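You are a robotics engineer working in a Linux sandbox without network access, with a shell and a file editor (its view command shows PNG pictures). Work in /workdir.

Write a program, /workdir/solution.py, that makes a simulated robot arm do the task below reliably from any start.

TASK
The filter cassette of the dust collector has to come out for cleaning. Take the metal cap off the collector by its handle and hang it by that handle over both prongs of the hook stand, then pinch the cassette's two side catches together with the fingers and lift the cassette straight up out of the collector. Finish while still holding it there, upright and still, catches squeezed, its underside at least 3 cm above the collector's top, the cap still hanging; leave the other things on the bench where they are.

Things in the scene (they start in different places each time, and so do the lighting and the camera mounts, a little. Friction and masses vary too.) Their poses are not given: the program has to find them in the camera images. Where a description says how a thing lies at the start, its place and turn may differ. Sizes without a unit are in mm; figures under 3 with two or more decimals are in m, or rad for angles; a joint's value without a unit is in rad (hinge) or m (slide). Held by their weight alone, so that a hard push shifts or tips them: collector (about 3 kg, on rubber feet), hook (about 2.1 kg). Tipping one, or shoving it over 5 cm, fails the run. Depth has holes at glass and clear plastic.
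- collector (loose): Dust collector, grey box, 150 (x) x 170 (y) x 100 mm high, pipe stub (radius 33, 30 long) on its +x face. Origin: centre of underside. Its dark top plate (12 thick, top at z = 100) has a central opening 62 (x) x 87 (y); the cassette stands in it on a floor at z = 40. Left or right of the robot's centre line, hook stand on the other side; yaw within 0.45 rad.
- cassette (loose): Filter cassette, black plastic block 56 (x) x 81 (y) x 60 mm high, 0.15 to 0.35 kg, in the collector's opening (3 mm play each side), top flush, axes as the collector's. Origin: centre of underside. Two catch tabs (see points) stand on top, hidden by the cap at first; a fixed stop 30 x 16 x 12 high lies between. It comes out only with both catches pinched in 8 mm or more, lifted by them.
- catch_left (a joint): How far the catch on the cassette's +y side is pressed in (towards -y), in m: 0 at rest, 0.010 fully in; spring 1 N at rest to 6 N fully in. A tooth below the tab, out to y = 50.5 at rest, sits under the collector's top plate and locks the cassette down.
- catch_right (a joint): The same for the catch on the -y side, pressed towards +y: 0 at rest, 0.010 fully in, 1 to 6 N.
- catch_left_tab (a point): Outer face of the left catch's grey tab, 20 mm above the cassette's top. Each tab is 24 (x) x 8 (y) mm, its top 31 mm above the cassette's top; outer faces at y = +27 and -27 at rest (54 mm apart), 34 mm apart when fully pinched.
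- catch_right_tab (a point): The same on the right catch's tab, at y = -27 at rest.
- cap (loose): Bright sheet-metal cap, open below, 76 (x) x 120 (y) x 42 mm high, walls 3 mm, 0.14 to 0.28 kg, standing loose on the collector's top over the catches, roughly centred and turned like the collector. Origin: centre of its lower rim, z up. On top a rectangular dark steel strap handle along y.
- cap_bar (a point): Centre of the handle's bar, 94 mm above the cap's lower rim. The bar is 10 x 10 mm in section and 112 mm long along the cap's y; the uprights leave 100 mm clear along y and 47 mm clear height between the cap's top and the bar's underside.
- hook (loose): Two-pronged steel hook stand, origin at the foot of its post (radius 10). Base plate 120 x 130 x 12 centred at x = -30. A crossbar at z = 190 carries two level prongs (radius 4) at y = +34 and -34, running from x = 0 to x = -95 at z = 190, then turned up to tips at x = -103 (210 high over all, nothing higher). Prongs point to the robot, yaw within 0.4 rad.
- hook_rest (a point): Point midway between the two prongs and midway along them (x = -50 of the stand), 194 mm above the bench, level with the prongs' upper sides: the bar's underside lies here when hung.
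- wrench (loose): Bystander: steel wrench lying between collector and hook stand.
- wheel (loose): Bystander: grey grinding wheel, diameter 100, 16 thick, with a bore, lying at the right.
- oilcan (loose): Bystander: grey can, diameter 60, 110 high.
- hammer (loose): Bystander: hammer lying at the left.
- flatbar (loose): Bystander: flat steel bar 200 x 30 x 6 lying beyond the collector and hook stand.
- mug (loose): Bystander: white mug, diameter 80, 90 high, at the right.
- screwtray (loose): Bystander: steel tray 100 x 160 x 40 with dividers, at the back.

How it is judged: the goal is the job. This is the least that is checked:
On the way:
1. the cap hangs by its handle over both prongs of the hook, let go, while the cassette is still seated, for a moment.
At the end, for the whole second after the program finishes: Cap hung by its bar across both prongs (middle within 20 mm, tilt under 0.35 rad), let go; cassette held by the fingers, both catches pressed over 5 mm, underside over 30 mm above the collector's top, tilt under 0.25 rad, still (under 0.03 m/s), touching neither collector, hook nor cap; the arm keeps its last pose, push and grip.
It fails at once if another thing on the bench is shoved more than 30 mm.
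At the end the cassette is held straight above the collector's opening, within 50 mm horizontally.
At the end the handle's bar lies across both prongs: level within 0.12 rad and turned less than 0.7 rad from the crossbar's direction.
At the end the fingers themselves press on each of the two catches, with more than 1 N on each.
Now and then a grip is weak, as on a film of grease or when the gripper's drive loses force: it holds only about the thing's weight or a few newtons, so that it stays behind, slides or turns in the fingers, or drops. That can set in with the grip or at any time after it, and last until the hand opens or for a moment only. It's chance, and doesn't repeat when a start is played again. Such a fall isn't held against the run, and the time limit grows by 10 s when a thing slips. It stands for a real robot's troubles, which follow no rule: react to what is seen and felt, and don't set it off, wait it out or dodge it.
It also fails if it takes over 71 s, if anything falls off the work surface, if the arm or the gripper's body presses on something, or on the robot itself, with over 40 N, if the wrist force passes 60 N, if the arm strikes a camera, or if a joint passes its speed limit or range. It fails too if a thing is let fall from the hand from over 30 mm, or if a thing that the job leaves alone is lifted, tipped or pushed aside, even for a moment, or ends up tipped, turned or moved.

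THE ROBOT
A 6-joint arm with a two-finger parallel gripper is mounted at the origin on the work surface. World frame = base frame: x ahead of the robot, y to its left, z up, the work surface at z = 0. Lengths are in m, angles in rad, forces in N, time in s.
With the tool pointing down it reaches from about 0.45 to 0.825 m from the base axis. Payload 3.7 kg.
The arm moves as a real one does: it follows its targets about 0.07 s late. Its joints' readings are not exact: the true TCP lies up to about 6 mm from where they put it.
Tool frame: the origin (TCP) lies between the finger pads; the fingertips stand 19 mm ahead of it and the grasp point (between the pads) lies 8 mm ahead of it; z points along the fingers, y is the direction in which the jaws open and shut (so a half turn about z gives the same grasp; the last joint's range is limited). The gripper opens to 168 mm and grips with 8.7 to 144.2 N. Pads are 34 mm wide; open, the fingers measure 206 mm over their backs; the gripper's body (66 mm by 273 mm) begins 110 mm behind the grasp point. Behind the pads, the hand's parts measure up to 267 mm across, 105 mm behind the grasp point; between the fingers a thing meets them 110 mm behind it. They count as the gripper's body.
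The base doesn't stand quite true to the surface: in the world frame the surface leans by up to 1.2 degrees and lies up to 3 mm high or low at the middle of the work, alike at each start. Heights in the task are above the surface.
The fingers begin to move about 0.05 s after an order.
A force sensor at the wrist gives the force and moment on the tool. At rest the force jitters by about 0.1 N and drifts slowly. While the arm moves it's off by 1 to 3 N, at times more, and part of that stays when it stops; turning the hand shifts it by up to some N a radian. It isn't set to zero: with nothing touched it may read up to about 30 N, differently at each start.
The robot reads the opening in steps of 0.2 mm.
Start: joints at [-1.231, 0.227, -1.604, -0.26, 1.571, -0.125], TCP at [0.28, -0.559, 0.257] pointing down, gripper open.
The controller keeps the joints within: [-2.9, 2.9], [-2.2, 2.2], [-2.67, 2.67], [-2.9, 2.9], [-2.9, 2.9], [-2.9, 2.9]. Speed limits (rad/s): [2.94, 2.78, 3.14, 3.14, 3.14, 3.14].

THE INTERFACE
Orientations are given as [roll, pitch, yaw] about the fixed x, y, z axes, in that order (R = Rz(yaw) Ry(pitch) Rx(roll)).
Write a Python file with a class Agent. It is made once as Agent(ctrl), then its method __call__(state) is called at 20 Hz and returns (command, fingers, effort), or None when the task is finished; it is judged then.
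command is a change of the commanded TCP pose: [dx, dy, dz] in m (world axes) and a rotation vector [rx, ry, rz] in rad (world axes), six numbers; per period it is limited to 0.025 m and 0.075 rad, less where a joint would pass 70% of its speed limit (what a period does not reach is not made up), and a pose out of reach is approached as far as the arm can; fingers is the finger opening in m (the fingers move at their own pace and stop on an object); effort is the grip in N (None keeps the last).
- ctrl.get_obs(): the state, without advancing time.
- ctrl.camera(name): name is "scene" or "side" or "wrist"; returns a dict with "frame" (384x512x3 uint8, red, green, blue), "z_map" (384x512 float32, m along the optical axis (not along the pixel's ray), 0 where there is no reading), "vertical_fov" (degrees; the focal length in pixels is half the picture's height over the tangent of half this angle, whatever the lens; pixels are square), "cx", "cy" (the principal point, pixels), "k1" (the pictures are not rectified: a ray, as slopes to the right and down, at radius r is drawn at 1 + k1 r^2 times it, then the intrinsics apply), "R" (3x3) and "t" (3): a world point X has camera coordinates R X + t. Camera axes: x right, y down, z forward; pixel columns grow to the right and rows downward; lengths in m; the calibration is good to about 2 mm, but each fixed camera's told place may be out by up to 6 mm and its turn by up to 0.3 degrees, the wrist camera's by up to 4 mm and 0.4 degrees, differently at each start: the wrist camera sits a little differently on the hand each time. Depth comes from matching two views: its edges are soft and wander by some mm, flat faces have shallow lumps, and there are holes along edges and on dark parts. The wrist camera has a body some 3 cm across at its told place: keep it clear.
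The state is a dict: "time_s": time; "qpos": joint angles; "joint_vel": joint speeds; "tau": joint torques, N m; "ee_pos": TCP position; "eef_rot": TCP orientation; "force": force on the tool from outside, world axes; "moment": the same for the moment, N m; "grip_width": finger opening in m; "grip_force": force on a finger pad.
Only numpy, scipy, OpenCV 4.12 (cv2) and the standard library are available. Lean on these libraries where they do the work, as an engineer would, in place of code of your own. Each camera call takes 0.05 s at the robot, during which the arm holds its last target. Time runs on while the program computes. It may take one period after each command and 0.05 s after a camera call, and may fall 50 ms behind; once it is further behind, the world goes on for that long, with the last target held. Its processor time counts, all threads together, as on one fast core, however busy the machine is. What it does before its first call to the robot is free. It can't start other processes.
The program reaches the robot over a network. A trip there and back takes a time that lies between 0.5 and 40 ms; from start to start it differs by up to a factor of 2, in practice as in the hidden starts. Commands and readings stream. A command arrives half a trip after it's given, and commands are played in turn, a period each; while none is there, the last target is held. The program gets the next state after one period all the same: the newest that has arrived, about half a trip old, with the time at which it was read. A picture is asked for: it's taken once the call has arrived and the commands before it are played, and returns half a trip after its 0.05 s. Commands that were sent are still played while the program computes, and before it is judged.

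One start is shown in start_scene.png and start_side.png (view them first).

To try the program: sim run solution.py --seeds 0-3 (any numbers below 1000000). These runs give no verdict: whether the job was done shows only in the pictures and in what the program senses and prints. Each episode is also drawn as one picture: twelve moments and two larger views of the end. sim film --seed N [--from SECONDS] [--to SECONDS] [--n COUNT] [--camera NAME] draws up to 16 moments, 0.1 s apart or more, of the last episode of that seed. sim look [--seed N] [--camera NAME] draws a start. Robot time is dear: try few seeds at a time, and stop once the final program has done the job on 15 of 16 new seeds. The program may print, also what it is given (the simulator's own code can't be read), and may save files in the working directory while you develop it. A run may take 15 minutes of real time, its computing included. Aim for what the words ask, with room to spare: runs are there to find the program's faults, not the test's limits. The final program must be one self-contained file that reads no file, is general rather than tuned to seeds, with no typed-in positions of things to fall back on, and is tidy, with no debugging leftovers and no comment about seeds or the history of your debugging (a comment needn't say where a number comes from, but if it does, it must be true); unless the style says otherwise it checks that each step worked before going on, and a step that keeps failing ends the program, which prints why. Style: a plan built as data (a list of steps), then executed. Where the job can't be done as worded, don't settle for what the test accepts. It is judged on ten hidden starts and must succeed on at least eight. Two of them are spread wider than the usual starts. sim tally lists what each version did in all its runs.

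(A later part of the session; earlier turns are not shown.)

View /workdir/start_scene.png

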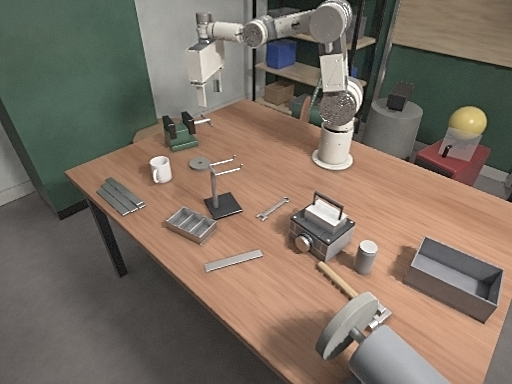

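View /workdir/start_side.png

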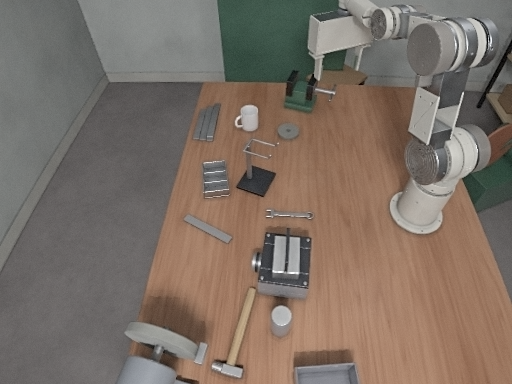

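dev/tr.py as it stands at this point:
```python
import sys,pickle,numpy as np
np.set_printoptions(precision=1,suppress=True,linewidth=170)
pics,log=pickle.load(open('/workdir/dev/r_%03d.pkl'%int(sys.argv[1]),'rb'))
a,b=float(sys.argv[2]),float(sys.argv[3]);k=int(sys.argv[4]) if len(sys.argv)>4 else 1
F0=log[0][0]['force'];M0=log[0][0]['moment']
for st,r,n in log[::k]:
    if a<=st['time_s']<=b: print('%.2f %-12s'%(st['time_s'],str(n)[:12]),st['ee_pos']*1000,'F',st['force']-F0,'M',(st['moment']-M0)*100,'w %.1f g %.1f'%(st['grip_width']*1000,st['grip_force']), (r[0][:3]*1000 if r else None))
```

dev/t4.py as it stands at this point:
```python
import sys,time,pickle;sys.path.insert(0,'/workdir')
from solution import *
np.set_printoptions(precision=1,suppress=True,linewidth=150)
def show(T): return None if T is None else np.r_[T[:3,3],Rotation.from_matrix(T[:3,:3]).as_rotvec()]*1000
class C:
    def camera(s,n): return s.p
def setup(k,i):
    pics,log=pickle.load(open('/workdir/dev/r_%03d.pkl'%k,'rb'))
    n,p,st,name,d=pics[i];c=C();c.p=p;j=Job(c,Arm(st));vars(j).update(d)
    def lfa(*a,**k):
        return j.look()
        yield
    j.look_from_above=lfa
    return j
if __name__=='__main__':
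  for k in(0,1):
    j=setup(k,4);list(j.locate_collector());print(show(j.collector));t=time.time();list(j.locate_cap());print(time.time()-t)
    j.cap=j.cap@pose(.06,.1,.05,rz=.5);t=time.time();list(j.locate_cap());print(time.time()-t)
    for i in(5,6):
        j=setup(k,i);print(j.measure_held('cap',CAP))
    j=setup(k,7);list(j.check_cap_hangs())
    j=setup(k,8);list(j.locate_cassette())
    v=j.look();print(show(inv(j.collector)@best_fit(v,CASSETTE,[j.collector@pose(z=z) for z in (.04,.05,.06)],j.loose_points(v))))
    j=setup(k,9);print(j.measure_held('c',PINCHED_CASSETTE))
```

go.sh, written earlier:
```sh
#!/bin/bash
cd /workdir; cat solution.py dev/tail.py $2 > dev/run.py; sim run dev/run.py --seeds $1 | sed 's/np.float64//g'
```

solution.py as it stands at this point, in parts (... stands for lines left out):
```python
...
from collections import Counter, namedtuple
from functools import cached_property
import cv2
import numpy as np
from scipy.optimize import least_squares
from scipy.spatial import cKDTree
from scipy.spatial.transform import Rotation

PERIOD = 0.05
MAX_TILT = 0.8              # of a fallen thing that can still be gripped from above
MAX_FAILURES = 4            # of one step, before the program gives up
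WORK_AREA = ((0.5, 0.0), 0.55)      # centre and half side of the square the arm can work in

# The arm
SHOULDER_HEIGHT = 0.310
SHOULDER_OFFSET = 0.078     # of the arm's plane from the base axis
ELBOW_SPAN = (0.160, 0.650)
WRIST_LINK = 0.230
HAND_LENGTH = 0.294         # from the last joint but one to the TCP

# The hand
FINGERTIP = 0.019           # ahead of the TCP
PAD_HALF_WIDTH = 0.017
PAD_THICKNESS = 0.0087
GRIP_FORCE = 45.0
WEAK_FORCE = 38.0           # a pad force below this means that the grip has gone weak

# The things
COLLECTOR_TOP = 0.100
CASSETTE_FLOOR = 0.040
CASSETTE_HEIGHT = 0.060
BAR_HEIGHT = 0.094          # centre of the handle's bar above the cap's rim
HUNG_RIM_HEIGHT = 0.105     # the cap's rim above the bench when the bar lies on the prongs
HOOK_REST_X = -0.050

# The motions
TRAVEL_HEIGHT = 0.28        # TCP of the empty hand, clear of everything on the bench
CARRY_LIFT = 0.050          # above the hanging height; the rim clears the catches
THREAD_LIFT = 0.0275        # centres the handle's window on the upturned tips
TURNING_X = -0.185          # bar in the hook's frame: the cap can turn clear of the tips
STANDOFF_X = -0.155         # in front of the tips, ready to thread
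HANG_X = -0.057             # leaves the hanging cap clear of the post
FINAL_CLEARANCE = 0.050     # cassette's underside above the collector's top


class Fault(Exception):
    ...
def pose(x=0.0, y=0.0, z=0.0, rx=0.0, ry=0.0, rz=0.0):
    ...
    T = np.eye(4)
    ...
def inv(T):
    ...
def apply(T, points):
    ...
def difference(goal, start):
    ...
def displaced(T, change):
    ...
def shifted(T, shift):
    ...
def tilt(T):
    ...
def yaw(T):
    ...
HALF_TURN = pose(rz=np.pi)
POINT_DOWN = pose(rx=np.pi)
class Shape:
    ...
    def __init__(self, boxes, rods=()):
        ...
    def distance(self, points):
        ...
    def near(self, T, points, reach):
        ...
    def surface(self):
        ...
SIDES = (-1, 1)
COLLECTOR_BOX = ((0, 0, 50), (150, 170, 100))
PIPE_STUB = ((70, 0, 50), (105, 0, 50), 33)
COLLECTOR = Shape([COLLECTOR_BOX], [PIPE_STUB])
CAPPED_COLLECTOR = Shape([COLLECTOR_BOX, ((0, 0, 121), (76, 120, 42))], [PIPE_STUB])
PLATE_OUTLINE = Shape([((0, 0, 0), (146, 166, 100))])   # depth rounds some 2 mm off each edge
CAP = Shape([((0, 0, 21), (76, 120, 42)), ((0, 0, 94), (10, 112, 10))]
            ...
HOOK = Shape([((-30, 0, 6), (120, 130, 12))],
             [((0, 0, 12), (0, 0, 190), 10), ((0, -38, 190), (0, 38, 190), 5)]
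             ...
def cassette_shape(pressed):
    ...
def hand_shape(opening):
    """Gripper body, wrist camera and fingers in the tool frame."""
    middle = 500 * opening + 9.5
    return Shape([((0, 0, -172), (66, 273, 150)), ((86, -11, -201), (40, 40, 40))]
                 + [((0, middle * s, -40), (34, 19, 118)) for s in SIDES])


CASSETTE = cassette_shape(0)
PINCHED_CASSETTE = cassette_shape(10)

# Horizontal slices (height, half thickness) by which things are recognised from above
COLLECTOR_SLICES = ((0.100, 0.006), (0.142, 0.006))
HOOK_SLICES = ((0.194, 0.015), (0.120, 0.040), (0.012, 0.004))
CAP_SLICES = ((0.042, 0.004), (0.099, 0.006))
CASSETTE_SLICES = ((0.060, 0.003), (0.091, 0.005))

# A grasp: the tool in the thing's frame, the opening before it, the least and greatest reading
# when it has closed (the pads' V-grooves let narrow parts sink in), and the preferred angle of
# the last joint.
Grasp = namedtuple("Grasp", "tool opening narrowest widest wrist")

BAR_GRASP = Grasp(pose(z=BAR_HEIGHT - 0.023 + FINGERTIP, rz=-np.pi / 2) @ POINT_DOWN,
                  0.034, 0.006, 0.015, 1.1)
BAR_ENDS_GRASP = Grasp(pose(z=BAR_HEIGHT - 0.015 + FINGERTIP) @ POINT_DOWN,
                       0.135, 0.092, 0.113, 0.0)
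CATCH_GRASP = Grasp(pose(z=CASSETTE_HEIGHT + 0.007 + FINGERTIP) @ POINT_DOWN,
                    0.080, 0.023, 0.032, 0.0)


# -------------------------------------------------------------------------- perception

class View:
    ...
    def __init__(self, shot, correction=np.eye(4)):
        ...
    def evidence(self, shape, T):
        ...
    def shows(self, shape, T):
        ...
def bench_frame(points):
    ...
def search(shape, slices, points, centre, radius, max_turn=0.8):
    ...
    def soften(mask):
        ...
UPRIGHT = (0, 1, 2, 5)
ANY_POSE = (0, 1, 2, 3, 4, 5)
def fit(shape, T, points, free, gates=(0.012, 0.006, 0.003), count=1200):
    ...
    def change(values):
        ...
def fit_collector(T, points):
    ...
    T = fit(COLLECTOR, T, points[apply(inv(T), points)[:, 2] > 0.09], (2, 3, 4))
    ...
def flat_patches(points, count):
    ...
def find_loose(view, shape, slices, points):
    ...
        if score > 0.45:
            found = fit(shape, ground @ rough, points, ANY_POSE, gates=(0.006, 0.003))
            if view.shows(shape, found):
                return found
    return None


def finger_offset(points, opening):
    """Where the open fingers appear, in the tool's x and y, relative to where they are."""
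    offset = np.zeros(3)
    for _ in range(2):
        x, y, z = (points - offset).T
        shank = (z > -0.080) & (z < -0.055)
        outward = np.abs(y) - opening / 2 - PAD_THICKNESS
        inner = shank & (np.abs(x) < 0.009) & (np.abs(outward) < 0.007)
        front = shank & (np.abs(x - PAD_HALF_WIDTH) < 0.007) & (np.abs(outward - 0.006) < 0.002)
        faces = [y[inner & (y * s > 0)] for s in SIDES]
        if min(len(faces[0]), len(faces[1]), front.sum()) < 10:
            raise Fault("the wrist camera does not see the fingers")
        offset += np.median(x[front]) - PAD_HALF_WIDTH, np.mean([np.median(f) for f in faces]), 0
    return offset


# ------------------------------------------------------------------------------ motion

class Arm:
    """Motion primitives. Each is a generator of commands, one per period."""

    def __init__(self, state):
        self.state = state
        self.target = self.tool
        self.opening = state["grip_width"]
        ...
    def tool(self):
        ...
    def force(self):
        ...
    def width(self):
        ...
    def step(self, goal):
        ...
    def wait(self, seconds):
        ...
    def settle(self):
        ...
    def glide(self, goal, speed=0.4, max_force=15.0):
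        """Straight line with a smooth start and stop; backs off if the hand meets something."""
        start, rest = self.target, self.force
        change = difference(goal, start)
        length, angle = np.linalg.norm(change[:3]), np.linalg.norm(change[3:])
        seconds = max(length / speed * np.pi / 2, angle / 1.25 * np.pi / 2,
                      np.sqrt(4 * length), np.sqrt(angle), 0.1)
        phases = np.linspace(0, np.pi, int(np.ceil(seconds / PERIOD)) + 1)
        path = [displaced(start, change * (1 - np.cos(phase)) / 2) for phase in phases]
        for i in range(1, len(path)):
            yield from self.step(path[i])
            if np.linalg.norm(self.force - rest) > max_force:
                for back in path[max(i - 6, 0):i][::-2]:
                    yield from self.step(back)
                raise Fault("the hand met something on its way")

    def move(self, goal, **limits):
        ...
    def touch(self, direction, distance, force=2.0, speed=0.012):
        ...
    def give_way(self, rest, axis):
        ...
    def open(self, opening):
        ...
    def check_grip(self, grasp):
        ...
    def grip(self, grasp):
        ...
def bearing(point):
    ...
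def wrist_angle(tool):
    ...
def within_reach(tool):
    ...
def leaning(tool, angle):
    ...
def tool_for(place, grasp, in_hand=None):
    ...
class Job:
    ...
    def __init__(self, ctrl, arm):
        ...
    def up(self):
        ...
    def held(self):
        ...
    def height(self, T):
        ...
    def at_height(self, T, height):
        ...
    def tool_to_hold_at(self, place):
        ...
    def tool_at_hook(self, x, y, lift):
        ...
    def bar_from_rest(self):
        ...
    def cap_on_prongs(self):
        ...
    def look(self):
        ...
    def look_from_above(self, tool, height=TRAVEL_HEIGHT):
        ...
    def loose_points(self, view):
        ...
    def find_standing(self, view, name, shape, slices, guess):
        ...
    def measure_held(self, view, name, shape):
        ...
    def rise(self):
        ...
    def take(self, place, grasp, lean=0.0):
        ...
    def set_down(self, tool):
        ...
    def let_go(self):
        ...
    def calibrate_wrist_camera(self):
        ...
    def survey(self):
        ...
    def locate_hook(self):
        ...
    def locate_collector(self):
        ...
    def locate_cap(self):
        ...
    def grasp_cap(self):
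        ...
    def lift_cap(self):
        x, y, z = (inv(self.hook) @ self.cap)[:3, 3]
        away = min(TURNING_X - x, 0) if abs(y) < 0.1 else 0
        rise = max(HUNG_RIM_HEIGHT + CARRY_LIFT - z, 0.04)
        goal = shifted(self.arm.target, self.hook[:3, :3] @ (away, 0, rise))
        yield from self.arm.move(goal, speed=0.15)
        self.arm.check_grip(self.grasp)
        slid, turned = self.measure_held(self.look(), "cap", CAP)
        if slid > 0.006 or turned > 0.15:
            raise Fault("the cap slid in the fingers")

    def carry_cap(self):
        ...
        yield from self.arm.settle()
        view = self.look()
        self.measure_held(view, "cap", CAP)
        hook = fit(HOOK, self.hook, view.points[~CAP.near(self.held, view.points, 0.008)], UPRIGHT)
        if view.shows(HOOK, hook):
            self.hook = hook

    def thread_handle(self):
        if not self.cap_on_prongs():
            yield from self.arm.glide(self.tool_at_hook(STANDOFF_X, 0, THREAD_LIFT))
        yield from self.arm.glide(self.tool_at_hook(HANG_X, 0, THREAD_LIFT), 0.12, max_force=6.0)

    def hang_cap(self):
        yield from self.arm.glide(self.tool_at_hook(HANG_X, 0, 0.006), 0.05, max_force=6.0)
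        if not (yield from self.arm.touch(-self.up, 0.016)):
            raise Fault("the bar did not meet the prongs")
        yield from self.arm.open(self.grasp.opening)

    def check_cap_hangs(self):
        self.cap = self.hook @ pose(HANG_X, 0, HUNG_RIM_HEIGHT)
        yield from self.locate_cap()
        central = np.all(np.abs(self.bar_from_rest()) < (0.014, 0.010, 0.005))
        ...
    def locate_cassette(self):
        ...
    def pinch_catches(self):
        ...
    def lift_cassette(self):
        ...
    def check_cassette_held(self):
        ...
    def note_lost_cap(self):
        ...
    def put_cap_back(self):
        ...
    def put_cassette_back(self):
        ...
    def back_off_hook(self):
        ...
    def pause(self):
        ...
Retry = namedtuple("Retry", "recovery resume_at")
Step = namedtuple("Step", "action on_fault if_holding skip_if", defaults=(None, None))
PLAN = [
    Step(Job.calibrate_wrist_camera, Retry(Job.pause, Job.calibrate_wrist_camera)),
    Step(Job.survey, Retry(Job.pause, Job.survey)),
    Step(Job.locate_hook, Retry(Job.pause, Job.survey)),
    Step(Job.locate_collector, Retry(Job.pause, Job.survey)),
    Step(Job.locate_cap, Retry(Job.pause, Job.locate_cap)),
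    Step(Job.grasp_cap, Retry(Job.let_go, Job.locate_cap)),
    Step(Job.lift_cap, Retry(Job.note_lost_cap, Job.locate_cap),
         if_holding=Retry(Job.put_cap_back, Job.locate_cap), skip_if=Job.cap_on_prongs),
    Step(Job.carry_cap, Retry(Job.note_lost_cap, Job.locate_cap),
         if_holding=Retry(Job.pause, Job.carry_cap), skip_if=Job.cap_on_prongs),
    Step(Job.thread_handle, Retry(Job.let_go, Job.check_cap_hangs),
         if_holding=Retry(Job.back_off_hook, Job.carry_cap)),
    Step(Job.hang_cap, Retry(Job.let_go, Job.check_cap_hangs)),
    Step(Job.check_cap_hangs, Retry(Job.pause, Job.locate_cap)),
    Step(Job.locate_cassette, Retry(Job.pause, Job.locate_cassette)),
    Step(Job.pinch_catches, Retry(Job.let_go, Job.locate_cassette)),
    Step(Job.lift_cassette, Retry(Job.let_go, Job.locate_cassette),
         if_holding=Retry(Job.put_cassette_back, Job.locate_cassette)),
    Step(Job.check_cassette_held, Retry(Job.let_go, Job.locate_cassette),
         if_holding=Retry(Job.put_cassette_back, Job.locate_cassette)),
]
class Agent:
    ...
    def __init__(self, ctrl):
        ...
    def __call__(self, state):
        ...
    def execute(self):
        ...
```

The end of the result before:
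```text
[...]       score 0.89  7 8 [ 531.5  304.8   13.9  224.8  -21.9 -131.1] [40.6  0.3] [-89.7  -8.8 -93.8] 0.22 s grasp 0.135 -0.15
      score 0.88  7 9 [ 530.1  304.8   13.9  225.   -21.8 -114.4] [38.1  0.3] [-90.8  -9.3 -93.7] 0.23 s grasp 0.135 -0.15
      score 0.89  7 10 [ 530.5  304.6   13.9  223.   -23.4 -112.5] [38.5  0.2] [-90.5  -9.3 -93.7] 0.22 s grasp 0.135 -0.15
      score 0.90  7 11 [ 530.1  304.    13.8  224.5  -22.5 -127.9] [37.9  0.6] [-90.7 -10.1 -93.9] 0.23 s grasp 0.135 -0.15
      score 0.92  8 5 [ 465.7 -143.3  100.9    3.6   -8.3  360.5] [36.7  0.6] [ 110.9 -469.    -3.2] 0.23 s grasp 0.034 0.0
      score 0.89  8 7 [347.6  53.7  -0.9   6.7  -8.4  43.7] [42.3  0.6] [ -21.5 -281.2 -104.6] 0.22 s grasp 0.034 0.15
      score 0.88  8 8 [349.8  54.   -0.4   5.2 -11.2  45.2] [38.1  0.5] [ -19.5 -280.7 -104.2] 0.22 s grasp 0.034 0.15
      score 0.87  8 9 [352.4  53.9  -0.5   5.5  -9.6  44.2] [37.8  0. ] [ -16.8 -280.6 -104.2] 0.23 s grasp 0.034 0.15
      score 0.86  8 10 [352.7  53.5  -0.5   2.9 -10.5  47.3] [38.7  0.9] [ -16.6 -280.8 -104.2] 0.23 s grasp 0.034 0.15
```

```bash
cd /workdir/dev; python3 tr.py 4 8.9 9.6;echo; python3 tr.py 2 8.7 9.3; cd ..; dev/go.sh 5 dev/inj2.py; dev/go.sh 1 dev/inj3.py
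```

```text
8.93 grasp_cap    [580.  285.  188.4] F [ 0.1  0.2 -0. ] M [-2.1  5.3  2.5] w 15.7 g 0.0 [0. 0. 0.]
8.98 grasp_cap    [580.  285.  188.4] F [ 0.   0.1 -0.1] M [-1.6  4.3  1.1] w 15.2 g 0.0 [0. 0. 0.]
9.03 grasp_cap    [580.  285.1 188.4] F [0.2 0.2 0.1] M [-1.7  4.7  2.7] w 15.2 g 0.0 [0. 0. 0.]
9.08 grasp_cap    [579.9 285.1 188.4] F [0.1 0.3 0.1] M [-1.4  5.1  2.2] w 14.9 g 0.0 [0. 0. 0.]
9.13 grasp_cap    [579.9 285.1 188.3] F [ 0.2  0.2 -0. ] M [-1.4  4.3  2. ] w 14.5 g 0.0 [0. 0. 0.]
9.18 grasp_cap    [579.9 285.1 188.3] F [-0.3  1.  -0.3] M [ 7.1  2.2 -3.3] w 9.8 g 3.1 [0. 0. 0.]
9.23 grasp_cap    [579.9 285.  188.2] F [ 0.2 -0.  -1.4] M [-2.9  5.6  2.3] w 8.6 g 56.0 [0. 0. 0.]
9.28 grasp_cap    [579.8 285.  188.2] F [ 0.1  0.2 -0.8] M [-2.2  7.9  3.1] w 8.6 g 55.9 [0. 0. 0.]
9.33 lift_cap     [579.8 285.  188.2] F [ 0.1  0.1 -0. ] M [-2.9  9.   2.4] w 8.6 g 55.8 [-0.  -0.   0.9]
9.38 lift_cap     [579.8 285.  188.2] F [-0.1  0.2  0. ] M [-2.6  8.6  2.6] w 8.6 g 55.8 [-0.  -0.   2.7]
9.43 lift_cap     [579.8 285.  188.2] F [0.4 0.5 0.2] M [ 3.6 -6.8  2.3] w 8.6 g 55.8 [-0.  -0.   4.3]
9.48 lift_cap     [579.3 284.8 188.3] F [ 0.4  0.1 -2.7] M [-2.2  1.7  2.2] w 8.6 g 56.0 [-0.1 -0.   5.6]
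9.53 lift_cap     [578.6 284.6 189.8] F [-0.1  0.  -3.9] M [-3.4  7.5  2. ] w 8.6 g 56.0 [-0.1 -0.   6.6]
9.58 lift_cap     [578.4 284.5 193.8] F [-0.   0.  -3.8] M [-2.7  8.   2.2] w 8.6 g 56.0 [-0.1 -0.   7.1]

8.72 grasp_cap    [597.7 153.5 190.9] F [ 0.1 -0.3 -0.1] M [-9.8  2.3  0.3] w 14.9 g 0.0 [0. 0. 0.]
8.78 grasp_cap    [597.7 153.5 190.9] F [ 0.1 -0.3 -0.1] M [-8.9  1.7  0.2] w 14.0 g 0.0 [0. 0. 0.]
8.82 grasp_cap    [597.7 153.5 190.9] F [-1.1 -0.5  0.7] M [-9.9 29.8  1.7] w 9.3 g 45.5 [0. 0. 0.]
8.88 grasp_cap    [597.6 153.5 190.9] F [ 0.1 -0.3 -0.1] M [-8.   0.5  0.2] w 9.3 g 45.0 [0. 0. 0.]
8.93 lift_cap     [597.6 153.5 190.9] F [ 0.1 -0.3  0.2] M [-9.5  0.4  0.6] w 9.3 g 45.0 [-0.  -0.   0.9]
8.97 lift_cap     [597.6 153.5 190.9] F [ 0.2 -0.3  0.4] M [-9.   0.3  0.9] w 9.3 g 45.0 [-0.  -0.   2.7]
9.03 lift_cap     [597.5 153.5 190.8] F [ 0.5 -0.2  0.3] M [ -5.  -12.5   0.8] w 9.3 g 35.7 [-0.  -0.   4.3]
9.07 lift_cap     [596.9 153.4 191.1] F [-0.1 -0.3 -3.3] M [-10.5   0.1   0.9] w 9.6 g 29.5 [-0.  -0.   5.6]
9.12 lift_cap     [596.2 153.3 192.9] F [-0.1 -0.6 -4.7] M [-10.2   6.1   1. ] w 9.6 g 28.8 [-0.  -0.   6.6]
9.18 lift_cap     [596.  153.3 197.3] F [-0.1 -0.2 -4.8] M [-9.6  5.6 -0.3] w 9.6 g 28.7 [-0.  -0.   7.1]
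9.22 lift_cap     [596.4 153.3 204. ] F [ 0.5 -0.2 -4.2] M [-9.5  0.1 -0.2] w 9.6 g 28.7 [-0.  -0.   7.1]
9.28 lift_cap     [596.8 153.4 211.8] F [ 0.3 -0.4 -2.7] M [-9.   0.9  0.4] w 9.6 g 28.7 [-0.  -0.   6.6]
seed 5: stopped at 71.00 s: out of time (71.0 s, 2.46 s of it while the program computed)
  peaks (forces smoothed over 0.04 s; joint_speed as a share of its limit): {'wrist_N': 25.14, 'joint_speed': 0.44}
  printed:
      cap [ 493.7 -105.1  100.2    2.1  -10.3 -212.6] from rest [  18.4 -384.5   -4.2]
      after lift_cap in hand [-0.9  1.9  0.   3.3  4.5 -3.8] w 9.3 in collector [  2.8   6.9 154.1]
    INJECT cap 13.475
    14.0 s: carry_cap failed: the thing slipped out of the fingers
      after carry_cap in hand [-0.9  1.9  0.   3.3  4.5 -3.8] w 3.4 in collector [-51.  406.2 134. ]
      cap [ 531.2  305.1   13.8  225.1  -22.8 -112.5] from rest [-89.7  -9.  -93.9]
    24.4 s: lift_cap failed: the cap slid in the fingers
      after lift_cap in hand [ -26.7  -10.9    4.2 -140.4  261.8  -63.1] w 112.5 in collector [-80.4 423.6 154.4]
      cap [ 531.7  307.1   13.7  224.9  -22.2 -117.2] from rest [-89.9  -6.9 -94. ]
    41.6 s: lift_cap failed: the cap slid in the fingers
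      after lift_cap in hand [ -25.8  -11.5    4.1 -142.6  260.2  -51.3] w 112.7 in collector [-79.4 425.6 153.8]
      cap [ 533.1  309.    13.8  226.5  -23.7 -107.7] from rest [-89.3  -4.8 -94. ]
    58.9 s: lift_cap failed: the cap slid in the fingers
      after lift_cap in hand [ -26.1  -11.5    4.4 -142.3  260.3  -61.4] w 112.7 in collector [-79.4 427.4 153.7]
    /workdir/dev/r_009.pkl | calibrate_wrist_camera 0.0, survey 0.0, locate_hook 0.2, locate_collector 5.0, locate_cap 7.1, grasp_cap 7.5, lift_cap 10.2, carry_cap 11.1, note_lost_cap 14.0, locate_cap 15.0, grasp_cap 15.9, lift_cap 22.4, put_cap_back 24.4, locate_cap 32.0, grasp_cap 34.2, lift_cap 39.6, put_cap_back 41.6, locate_cap 49.1, grasp_cap 51.4, lift_cap 56.8, put_cap_back 58.9, locate_cap 66.3
      cap [ 533.8  311.1   13.8  225.3  -20.6 -115.1] from rest [-89.2  -2.4 -93.9]
    /workdir/dev/r_009.pkl | calibrate_wrist_camera 0.0, survey 0.0, locate_hook 0.2, locate_collector 5.0, locate_cap 7.1, grasp_cap 7.5, lift_cap 10.2, carry_cap 11.1, note_lost_cap 14.0, locate_cap 15.0, grasp_cap 15.9, lift_cap 22.4, put_cap_back 24.4, locate_cap 32.0, grasp_cap 34.2, lift_cap 39.6, put_cap_back 41.6, locate_cap 49.1, grasp_cap 51.4, lift_cap 56.8, put_cap_back 58.9, locate_cap 66.3, grasp_cap 68.6
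seed 5 drawn, picture: /workdir/pics/film_14_5.png
1 run
seed 1: ran (47.03 s, 2.45 s of it while the program computed)
  peaks (forces smoothed over 0.04 s; joint_speed as a share of its limit): {'wrist_N': 15.03, 'joint_speed': 0.69}
  printed:
      cap [ 465.5 -143.1  101.     3.8  -11.3  343.8] from rest [ 110.  -469.2   -3.2]
      after lift_cap in hand [-0.2  0.2  0.6  0.3 -1.2  0.4] w 9.6 in collector [  1.6  -2.5 153.8]
    INJECT cap 12.5917
    13.1 s: carry_cap failed: the thing slipped out of the fingers
      after carry_cap in hand [-0.2  0.2  0.6  0.3 -1.2  0.4] w 2.7 in collector [-42.1 321.2 154.9]
      cap [345.6  50.2  -0.8   6.7  -9.8 170.4] from rest [ -23.6 -285.1 -104.5]
      after lift_cap in hand [  11.4   -2.8    1.2  -36.6 -128.4    2.1] w 9.6 in collector [-33.8 223.3 154. ]
      after carry_cap in hand [  11.    -2.7    1.1  -37.5 -127.1   10.2] w 9.6 in collector [ 26.1 512.5 132.8]
      cap [381.9 335.5 105.1   2.9  -7.6 -84.8] from rest [-5.3  2.1 -0.3]
      cassette [-2.1  0.4 40.  -0.  -0.   0. ]
    INJECT cassette 36.6333
    37.1 s: check_cassette_held failed: the fingers stand at 56 mm
      after check_cassette_held in hand [ 0.6  0.8 -1.4  3.7  1.1 -0.1] w 56.1 in collector [  1.1   0.6 149.2]
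    37.4 s: check_cassette_held failed: the thing slipped out of the fingers
      cassette [-0.3  1.7 59.4  2.1  2.   2.2]
    Done: the cap hangs on the hook and the cassette is held above the collector
    /workdir/dev/r_010.pkl | calibrate_wrist_camera 0.0, survey 0.0, locate_hook 0.2, locate_collector 4.9, locate_cap 7.4, grasp_cap 7.8, lift_cap 10.4, carry_cap 11.3, note_lost_cap 13.1, locate_cap 14.0, grasp_cap 14.9, lift_cap 19.0, carry_cap 20.8, thread_handle 23.1, hang_cap 24.8, check_cap_hangs 26.3, locate_cassette 27.8, pinch_catches 31.3, lift_cassette 34.0, check_cassette_held 36.6, put_cassette_back 37.1, let_go 37.4, locate_cassette 38.5, pinch_catches 39.9, lift_cassette 42.8, check_cassette_held 45.1
seed 1 drawn, picture: /workdir/pics/film_15_1.png
1 run
```

```bash
cd /workdir/dev; python3 tr.py 9 15.8 24.4 4; python3 - <<'E'
import pickle,numpy as np
np.set_printoptions(precision=2,suppress=True,linewidth=170)
for k in(10,):
  pics,log=pickle.load(open('r_%03d.pkl'%k,'rb'))
  for st,r,n in log:
    v=np.abs(st['joint_vel'])/[2.94,2.78,3.14,3.14,3.14,3.14]
    if v.max()>.55: print(round(st['time_s'],2),n,v,st['ee_pos'],st['qpos'])
  print(np.array([s['qpos'] for s,_,_ in log]).min(0))
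E
```

View /workdir/pics/film_14_5.png

```text
15.82 locate_cap   [535.3 376.5 282.2] F [ 0.4 -0.6  0.7] M [  0.8   4.4 -10.3] w 34.1 g 0.0 [0. 0. 0.]
16.35 grasp_cap    [535.6 375.9 281.8] F [ 0.3 -0.3  0. ] M [ 1.3  4.4 -9.7] w 35.0 g 0.0 [0. 0. 0.]
16.55 grasp_cap    [535.5 376.  281.7] F [ 0.2 -0.3 -0. ] M [  2.    4.8 -10.1] w 62.5 g 0.0 [0. 0. 0.]
16.75 grasp_cap    [535.5 376.1 281.6] F [ 0.2 -0.2  0. ] M [  2.6   4.3 -10. ] w 93.6 g 0.0 [0. 0. 0.]
16.95 grasp_cap    [535.4 376.2 281.6] F [ 0.2 -0.3  0. ] M [  2.4   4.3 -10.1] w 124.7 g 0.0 [0. 0. 0.]
17.15 grasp_cap    [535.3 376.2 281.5] F [ 0.5 -0.4  0.2] M [  2.5   4.3 -11.6] w 134.8 g 0.0 [-0.1 -0.6 -0. ]
17.35 grasp_cap    [534.7 374.3 280.1] F [ 0.5 -0.   0. ] M [  5.3   4.5 -10.9] w 135.0 g 0.0 [-0.3 -1.5 -0. ]
17.55 grasp_cap    [533.3 369.1 280.8] F [ 0.3 -0.2  0.6] M [  4.2  12.5 -12.2] w 135.0 g 0.0 [-0.5 -2.2 -0. ]
17.75 grasp_cap    [531.1 360.9 280.8] F [ 0.8  0.6 -1.2] M [  5.4  24.7 -12.7] w 135.0 g 0.0 [-0.6 -2.9 -0. ]
17.95 grasp_cap    [528.6 349.6 281. ] F [ 0.4 -0.4 -0.2] M [  1.7  40.9 -10.8] w 135.0 g 0.0 [-0.7 -3.3 -0. ]
18.15 grasp_cap    [526.  336.2 281.2] F [-0.3 -0.2  0.4] M [ -7.7  56.4 -10.5] w 135.0 g 0.0 [-0.7 -3.5 -0. ]
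18.35 grasp_cap    [522.9 322.3 281.3] F [-0.4  0.6  0.3] M [-19.1  70.4  -6.2] w 135.0 g 0.0 [-0.7 -3.5 -0. ]
18.55 grasp_cap    [520.  308.3 281.2] F [ 0.5 -0.  -0.7] M [-35.5  80.8  -2.5] w 135.0 g 0.0 [-0.7 -3.2 -0. ]
18.75 grasp_cap    [517.4 295.2 281. ] F [ 0.1 -0.6 -0.2] M [-52.8  85.2   1.6] w 135.0 g 0.0 [-0.6 -2.7 -0. ]
18.95 grasp_cap    [515.3 284.  280.9] F [-0.  -0.1 -0.3] M [-66.9  85.4   5.7] w 135.0 g 0.0 [-0.4 -2.  -0. ]
19.15 grasp_cap    [513.7 275.5 280.9] F [-0.4 -0.6 -0.2] M [-79.1  85.4  10.2] w 135.0 g 0.0 [-0.3 -1.2 -0. ]
19.35 grasp_cap    [512.8 270.3 281. ] F [ 0.2 -0.5 -0.2] M [-85.4  81.7   9.8] w 135.0 g 0.0 [-0.1 -0.3 -0. ]
19.55 grasp_cap    [512.7 268.9 281.3] F [ 0.2 -0.7  0.3] M [-86.   80.3   9.6] w 135.0 g 0.0 [ 0.   0.  -5.5]
19.75 grasp_cap    [514.  269.4 265.6] F [ 0.2 -0.6  1.8] M [-76.7  76.6  11. ] w 135.0 g 0.0 [  0.1   0.  -11.5]
19.95 grasp_cap    [513.9 269.3 219.3] F [ 0.1 -0.9 -0.3] M [-83.2  80.9  11.2] w 135.0 g 0.0 [  0.1   0.  -11.5]
20.15 grasp_cap    [513.1 269.1 169.8] F [-0.4 -0.7 -1.5] M [-87.9  85.7  10.7] w 135.0 g 0.0 [ 0.   0.  -5.5]
20.35 grasp_cap    [511.9 268.9 143. ] F [-0.1 -0.8 -2.9] M [-96.7  91.7  12.8] w 135.0 g 0.0 [ 0.3  0.3 -0.9]
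20.55 grasp_cap    [515.8 270.5 147.9] F [-0.3 -0.6  2. ] M [-81.1  76.1  10.7] w 135.0 g 0.0 [ 1.   1.  -2.9]
20.75 grasp_cap    [519.2 274.6 134.9] F [-0.2 -0.9 -0.6] M [-85.4  85.   10.9] w 135.0 g 0.0 [ 1.2  1.3 -3.5]
20.95 grasp_cap    [523.  279.5 118.9] F [ 0.2 -0.6  0.1] M [-85.7  81.7  12.2] w 135.0 g 0.0 [ 0.8  0.9 -2.5]
21.15 grasp_cap    [526.2 283.  108.4] F [ 0.2 -0.7 -0.2] M [-84.9  81.3  11.4] w 135.0 g 0.0 [ 0.1  0.1 -0.3]
21.35 grasp_cap    [527.2 283.8 107.1] F [ 0.  -0.2  0.1] M [-84.9  82.   10.8] w 135.0 g 0.0 [0. 0. 0.]
21.55 grasp_cap    [527.6 283.8 108.3] F [-0.2 -0.2  0.3] M [-80.5  81.4  12.2] w 135.0 g 0.0 [0. 0. 0.]
21.75 grasp_cap    [528.1 283.3 110.3] F [-0.1 -0.6 -0.1] M [-86.8  82.5  11. ] w 135.0 g 0.0 [0. 0. 0.]
21.95 grasp_cap    [527.8 283.3 109.5] F [-0.  -0.5 -0.3] M [-85.7  82.9  10.8] w 121.8 g 0.0 [0. 0. 0.]
22.15 grasp_cap    [527.7 283.2 109.1] F [-0.1 -0.6  0.6] M [-85.9  78.3   9.3] w 113.4 g 14.3 [0. 0. 0.]
22.35 grasp_cap    [527.7 283.2 109. ] F [ 0.  -0.6  0.7] M [-81.1  74.   10.3] w 112.5 g 44.6 [0. 0. 0.]
22.55 lift_cap     [527.6 283.2 109. ] F [ 0.3 -0.2  0.6] M [-66.3  59.5  11.1] w 112.5 g 44.6 [-0.7  0.3  2.5]
22.75 lift_cap     [524.6 283.6 117.3] F [ 0.4 -0.6 -3.1] M [-111.7   98.1   10. ] w 112.5 g 44.6 [-1.3  0.5  4.9]
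22.95 lift_cap     [519.7 286.  138.3] F [-0.2  0.  -3. ] M [-108.2   97.5   11. ] w 112.5 g 44.6 [-1.8  0.7  6.6]
23.15 lift_cap     [512.6 288.7 164.8] F [-0.6 -0.3 -2.8] M [-109.1   97.3   10.1] w 112.5 g 44.6 [-2.   0.7  7.2]
23.35 lift_cap     [504.7 291.6 193.9] F [-0.1 -0.5 -1.6] M [-103.4   93.    10. ] w 112.5 g 44.6 [-1.8  0.7  6.6]
23.55 lift_cap     [497.  294.2 220.2] F [-1.  -0.2 -2.3] M [-106.3   97.    12.1] w 112.5 g 44.6 [-1.3  0.5  4.9]
23.75 lift_cap     [491.6 296.3 240.6] F [-0.5 -0.7 -2. ] M [-104.    97.1   11.9] w 112.5 g 44.6 [-0.7  0.3  2.5]
23.95 lift_cap     [489.1 297.4 250.5] F [-0.6 -0.5 -1.4] M [-103.6   97.2   11.8] w 112.5 g 44.6 [0. 0. 0.]
24.15 lift_cap     [488.8 297.4 249.8] F [-0.3 -0.8 -2.4] M [-107.1   98.    12.5] w 112.5 g 44.6 [0. 0. 0.]
24.35 lift_cap     [489.2 297.3 250. ] F [-0.2 -0.5 -2.6] M [-109.1   99.1   11.2] w 112.5 g 44.6 [0. 0. 0.]
29.13 locate_cassette [0.23 0.21 0.12 0.06 0.   0.57] [0.38 0.25 0.28] [ 0.4  -0.33 -2.07 -0.17  1.57  1.46]
29.18 locate_cassette [0.25 0.21 0.12 0.06 0.   0.59] [0.38 0.23 0.28] [ 0.37 -0.36 -2.08 -0.16  1.57  1.37]
29.23 locate_cassette [0.26 0.2  0.11 0.07 0.   0.62] [0.38 0.21 0.28] [ 0.33 -0.39 -2.1  -0.15  1.57  1.28]
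29.28 locate_cassette [0.27 0.19 0.1  0.07 0.   0.63] [0.38 0.2  0.28] [ 0.29 -0.42 -2.12 -0.14  1.57  1.18]
29.33 locate_cassette [0.29 0.18 0.09 0.07 0.   0.65] [0.38 0.18 0.28] [ 0.25 -0.44 -2.13 -0.13  1.57  1.08]
29.38 locate_cassette [0.3  0.17 0.08 0.07 0.   0.67] [0.38 0.16 0.28] [ 0.21 -0.47 -2.15 -0.12  1.57  0.97]
29.43 locate_cassette [0.31 0.16 0.07 0.06 0.   0.68] [0.38 0.14 0.28] [ 0.16 -0.49 -2.16 -0.11  1.57  0.87]
29.48 locate_cassette [0.31 0.14 0.06 0.06 0.   0.69] [0.38 0.12 0.28] [ 0.12 -0.51 -2.17 -0.1   1.57  0.76]
29.53 locate_cassette [0.32 0.12 0.05 0.05 0.   0.69] [0.38 0.11 0.28] [ 0.07 -0.53 -2.18 -0.09  1.57  0.65]
29.58 locate_cassette [0.32 0.1  0.04 0.04 0.   0.69] [0.38 0.09 0.28] [ 0.03 -0.54 -2.18 -0.08  1.57  0.54]
29.63 locate_cassette [0.32 0.07 0.03 0.03 0.   0.69] [0.38 0.07 0.28] [-0.02 -0.56 -2.19 -0.08  1.57  0.44]
29.68 locate_cassette [0.32 0.05 0.02 0.02 0.   0.68] [0.38 0.05 0.28] [-0.07 -0.56 -2.19 -0.07  1.57  0.33]
29.73 locate_cassette [0.31 0.03 0.01 0.01 0.   0.67] [0.39 0.03 0.28] [-0.12 -0.57 -2.2  -0.07  1.57  0.22]
29.78 locate_cassette [0.31 0.01 0.   0.   0.   0.66] [0.39 0.02 0.28] [-0.16 -0.57 -2.2  -0.07  1.57  0.12]
29.83 locate_cassette [0.3  0.01 0.   0.   0.   0.64] [0.39 0.   0.28] [-0.2  -0.57 -2.2  -0.07  1.57  0.02]
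29.88 locate_cassette [0.28 0.03 0.   0.01 0.   0.62] [ 0.39 -0.02  0.28] [-0.25 -0.57 -2.2  -0.07  1.57 -0.08]
29.93 locate_cassette [0.27 0.05 0.02 0.02 0.   0.59] [ 0.39 -0.03  0.28] [-0.29 -0.56 -2.2  -0.07  1.58 -0.18]
29.98 locate_cassette [0.26 0.06 0.03 0.03 0.   0.57] [ 0.39 -0.05  0.28] [-0.33 -0.56 -2.19 -0.08  1.58 -0.27]
[-1.23 -0.83 -2.58 -0.76  1.57 -1.03]
```

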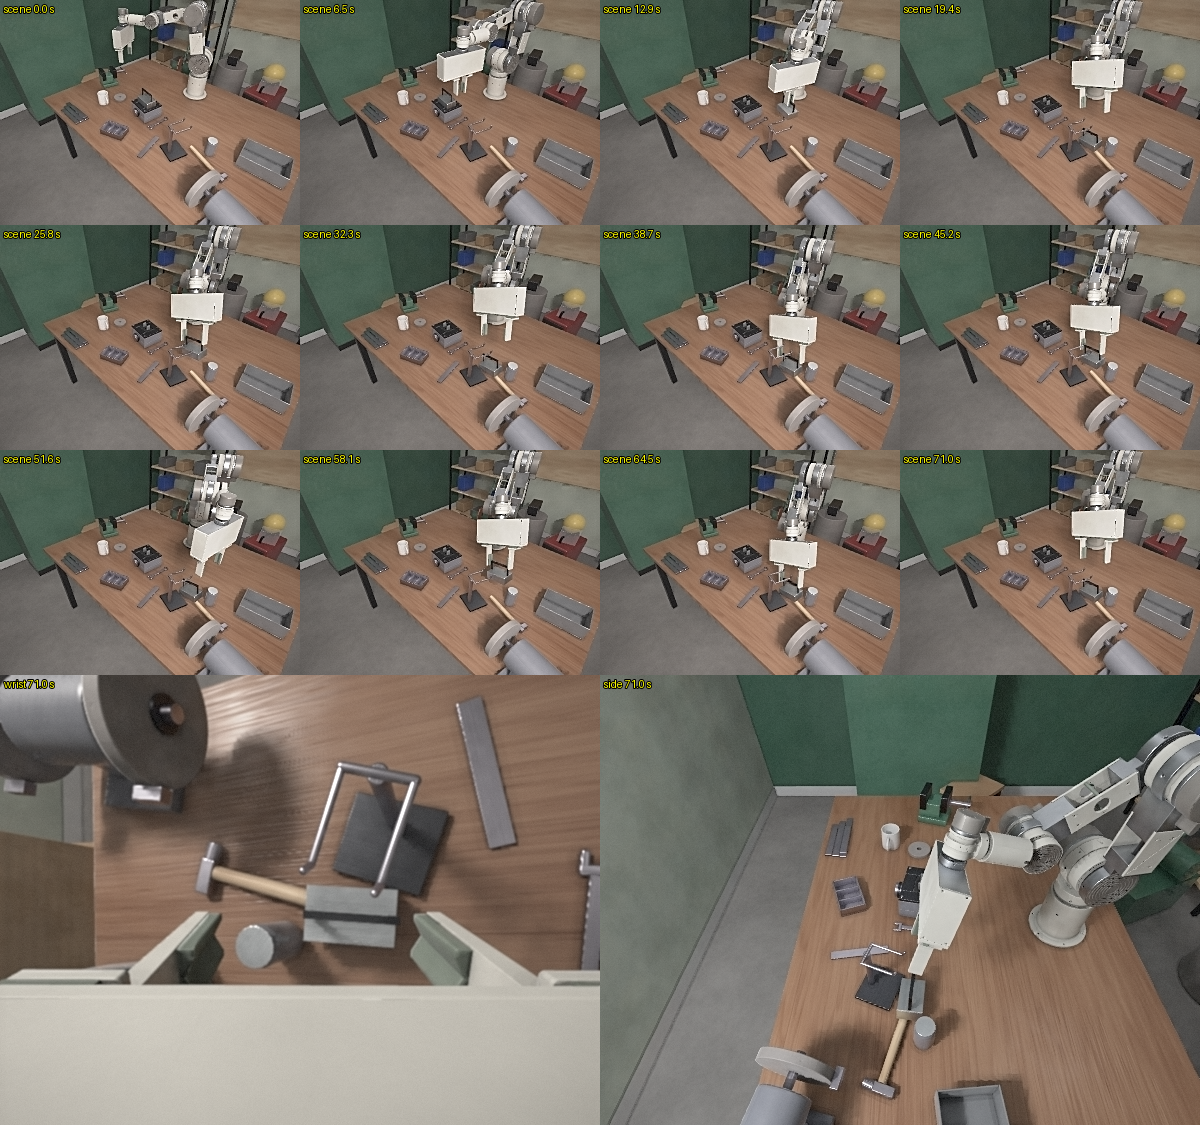

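```bash
cd /workdir/dev; python3 - <<'E'
from t4 import *
for k in range(11):
  pics,log=pickle.load(open('r_%03d.pkl'%k,'rb'))
  out=[]
  for name in('thread_handle','carry_cap','grasp_cap','pinch_catches','lift_cassette'):
    F=np.array([st['force'] for st,r,n in log if n==name])
    if len(F): D=F-F[0];out.append('%s %.1f/%.1f'%(name[:6],np.linalg.norm(D[:,:2],axis=1).max(),np.abs(D[:,2]).max()))
  j=setup(k,3);v=View(pics[0][1],j.camera_correction);st=pics[0][2];T=apply(inv(Arm(st).tool),v.points)*1000
  y=np.abs(T[:,1])-st['grip_width']*500
  top=T[(np.abs(T[:,2]+46)<8)&(T[:,0]>8)&(T[:,0]<15)&(np.abs(y-5.2)<1.2)]
  zs=[st['ee_pos'][2] for st,r,n in log if n=='pinch_catches']
  print(k,out,'padtop %.1f'%np.median(top[:,2]),show(j.camera_correction)[:3],'overshoot',(zs[-1]-min(zs))*1000 if zs else 0)
E
```

```text
0 ['thread 2.5/1.8', 'carry_ 3.8/1.4', 'grasp_ 3.0/1.6', 'pinch_ 5.9/18.6', 'lift_c 3.3/7.0'] padtop -47.4 [-1.4 -2.5 -0.7] overshoot 2.1351732221382145
1 ['thread 2.8/1.7', 'carry_ 3.8/1.4', 'grasp_ 2.5/2.4', 'pinch_ 7.6/22.4', 'lift_c 2.0/5.6'] padtop -46.8 [ 2.4 -2.  -0.5] overshoot 1.6828493831237412
2 ['thread 1.2/0.8', 'carry_ 3.4/1.2', 'grasp_ 3.4/2.0', 'pinch_ 2.8/9.5', 'lift_c 2.1/5.5'] padtop -45.4 [-0.6 -3.5 -0.9] overshoot 1.3904509331133241
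3 ['thread 1.1/0.9', 'carry_ 3.5/1.2', 'grasp_ 3.2/2.1', 'pinch_ 3.7/14.0', 'lift_c 2.5/6.8'] padtop -48.1 [-0.3 -0.1 -0. ] overshoot 1.5746795672585967
4 ['thread 1.1/0.9', 'carry_ 3.4/1.0', 'grasp_ 3.2/1.7', 'pinch_ 6.7/8.9', 'lift_c 1.9/6.3'] padtop -42.9 [-0.2  0.4  0.1] overshoot 1.3636571431648314
5 ['thread 1.1/1.1', 'carry_ 3.3/2.5', 'grasp_ 3.7/1.8', 'pinch_ 2.9/10.5', 'lift_c 3.2/6.6'] padtop -44.7 [-1.1  2.4  0.6] overshoot 1.592587080977037
6 ['thread 2.2/1.0', 'carry_ 3.7/1.5', 'grasp_ 2.8/1.8', 'pinch_ 5.8/12.5', 'lift_c 5.9/6.9'] padtop -42.9 [-0.2  0.4  0.1] overshoot 19.28216364909932
7 ['carry_ 3.8/3.0', 'grasp_ 2.8/1.9'] padtop -44.7 [-1.1  2.4  0.6] overshoot 0
8 ['carry_ 1.8/3.1', 'grasp_ 3.2/2.7'] padtop -46.8 [ 2.4 -2.  -0.5] overshoot 0
9 ['carry_ 3.2/3.1', 'grasp_ 3.2/3.0'] padtop -44.7 [-1.1  2.4  0.6] overshoot 0
10 ['thread 1.3/0.9', 'carry_ 3.3/3.3', 'grasp_ 3.2/3.1', 'pinch_ 3.8/14.6', 'lift_c 3.7/7.1'] padtop -46.8 [ 2.4 -2.  -0.5] overshoot 19.11900690251553
```

```bash
cd /workdir; python3 - <<'E'
s=open('solution.py').read()
def rep(a,b,n=1):
    global s
    assert s.count(a)>=1,a
    s=s.replace(a,b)
def cut(a,b,new):
    global s
    i=s.index(a);j=s.index(b,i);s=s[:i]+new+s[j:]
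rep("MAX_FAILURES = 4 ","MAX_FAILURES = 5 ")
rep("PAD_THICKNESS = 0.0087\n","PAD_THICKNESS = 0.0087\nPAD_REAR = -0.0455          # the pads' rear end, along the tool's z\n")
cut("def finger_offset(","# ------------------------------------------------------------------------------ motion",'''def finger_offset(points, opening):
    """Where the open fingers appear in the tool frame, relative to where they are."""
    offset = np.zeros(3)
    for _ in range(2):
        x, y, z = (points - offset).T
        outward = np.abs(y) - opening / 2 - PAD_THICKNESS
        shank = (z > -0.080) & (z < -0.055)
        inner = shank & (np.abs(x) < 0.009) & (np.abs(outward) < 0.007)
        left, right = y[inner & (y > 0)], y[inner & (y < 0)]
        front = x[shank & (np.abs(x - PAD_HALF_WIDTH) < 0.007) & (np.abs(outward - 0.006) < 0.002)]
        rear = z[(np.abs(z - PAD_REAR) < 0.008) & (np.abs(x - 0.011) < 0.004)
                 & (np.abs(outward + 0.0035) < 0.0015)]
        if min(len(left), len(right), len(front), len(rear)) < 10:
            raise Fault("the wrist camera does not see the fingers")
        offset += (np.median(front) - PAD_HALF_WIDTH, (np.median(left) + np.median(right)) / 2,
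                   np.median(rear) - PAD_REAR)
    return offset


''')
cut("        start, rest = self.target, self.force\n        change = difference(goal, start)","        for i in range(1, len(path))",'''        start, rest = self.target, self.force
        # The hand turns the way round that keeps the last joint inside its range.
        wrist = wrist_angle(goal) - wrist_angle(start)
        turn = np.r_[np.zeros(5), bearing(goal[:3, 3]) - bearing(start[:3, 3]) - wrist]
        change = difference(goal, displaced(start, turn))
        length, angle = np.linalg.norm(change[:3]), np.hypot(turn[5], np.linalg.norm(change[3:]))
        seconds = max(np.pi / 2 * max(length / speed, angle / 1.25, abs(wrist) / 1.6),
                      np.sqrt(4 * length), np.sqrt(angle), 0.1)
        shares = (1 - np.cos(np.linspace(0, np.pi, int(np.ceil(seconds / PERIOD)) + 1))) / 2
        path = [displaced(displaced(start, turn * share), change * share) for share in shares]
''')
rep("if slid > 0.006 or turned > 0.15:","if slid > 0.007 or turned > 0.35:")
rep("0.135, 0.092, 0.113, 0.0)","0.135, 0.092, 0.118, 0.0)")
rep("CASSETTE_HEIGHT + 0.007 + FINGERTIP","CASSETTE_HEIGHT + 0.008 + FINGERTIP")
rep("THREAD_LIFT = 0.0275 ","THREAD_LIFT = 0.028  ")
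cut("    def thread_handle(","        if not (yield from self.arm.touch(-self.up, 0.016",'''    def thread_handle(self):
        """Pass the handle over the tips, stopping at less than the push that would tip the stand."""
        if not self.cap_on_prongs():
            yield from self.arm.glide(self.tool_at_hook(STANDOFF_X, 0, THREAD_LIFT), speed=0.04)
        goal = self.tool_at_hook(HANG_X, 0, THREAD_LIFT)
        yield from self.arm.glide(goal, speed=0.1, max_force=3.5)

    def hang_cap(self):
        yield from self.arm.glide(self.tool_at_hook(HANG_X, 0, 0.006), speed=0.035, max_force=5.0)
''')
open('solution.py','w').write(s)
E
cd dev; python3 - <<'E'
from t4 import *
for k in range(6):
    j=setup(k,0);list(j.calibrate_wrist_camera());print(show(j.camera_correction))
E
cd ..; dev/go.sh 5 dev/inj2.py
```

```text
[-1.4 -3.   1.   0.   0.   0. ]
[ 2.5 -2.3  0.7  0.   0.   0. ]
[-0.7 -3.4 -1.   0.   0.   0. ]
[-0.3 -0.8  2.5  0.   0.   0. ]
[-0.3  1.  -2.5  0.   0.   0. ]
[-1.1  2.6 -0.1  0.   0.   0. ]
seed 5: ran (56.02 s, 2.3 s of it while the program computed)
  peaks (forces smoothed over 0.04 s; joint_speed as a share of its limit): {'wrist_N': 32.34, 'joint_speed': 0.51}
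  printed:
      cap [ 493.5 -103.2  100.9    1.8   -6.9 -209.8] from rest [  16.3 -382.8   -4.2]
      after lift_cap in hand [-0.   0.2 -0.1  2.  -1.5 -7.1] w 9.6 in collector [  2.9   7.3 154. ]
    INJECT cap 13.5083
    14.0 s: carry_cap failed: the thing slipped out of the fingers
      after carry_cap in hand [-0.   0.2 -0.1  2.  -1.5 -7.1] w 3.4 in collector [-51.  406.2 134.4]
      cap [ 531.1  304.7   14.8  225.6  -24.9 -115.2] from rest [-90.1  -9.2 -93.7]
      after lift_cap in hand [-13.7  -6.5   1.1 -73.2 127.4 -26.2] w 112.0 in collector [-80.3 422.  153.6]
      after carry_cap in hand [-13.6  -6.4   1.  -76.2 126.2 -26.5] w 112.0 in collector [-52.  406.3 132.4]
      cap [ 609.   261.8  106.8    3.7   -6.8 -379.2] from rest [-5.5 -0.1  0.2]
      cassette [ 0.5  0.4 39.8 -0.  -0.  -0. ]
    INJECT offset 40.675
    41.5 s: check_cassette_held failed: the cassette slid in the fingers
      cassette [ 0.5  0.5 40.   0.   0.   0. ]
    Done: the cap hangs on the hook and the cassette is held above the collector
    /workdir/dev/r_011.pkl | calibrate_wrist_camera 0.0, survey 0.0, locate_hook 0.2, locate_collector 5.0, locate_cap 7.2, grasp_cap 7.6, lift_cap 10.3, carry_cap 11.2, note_lost_cap 14.0, locate_cap 15.0, grasp_cap 16.0, lift_cap 22.4, carry_cap 24.4, thread_handle 25.9, hang_cap 27.8, check_cap_hangs 29.8, locate_cassette 32.6, pinch_catches 36.2, lift_cassette 38.9, put_cassette_back 41.5, locate_cassette 47.3, pinch_catches 48.7, lift_cassette 51.4, check_cassette_held 54.0
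seed 5 drawn, picture: /workdir/pics/film_16_5.png
1 run
```

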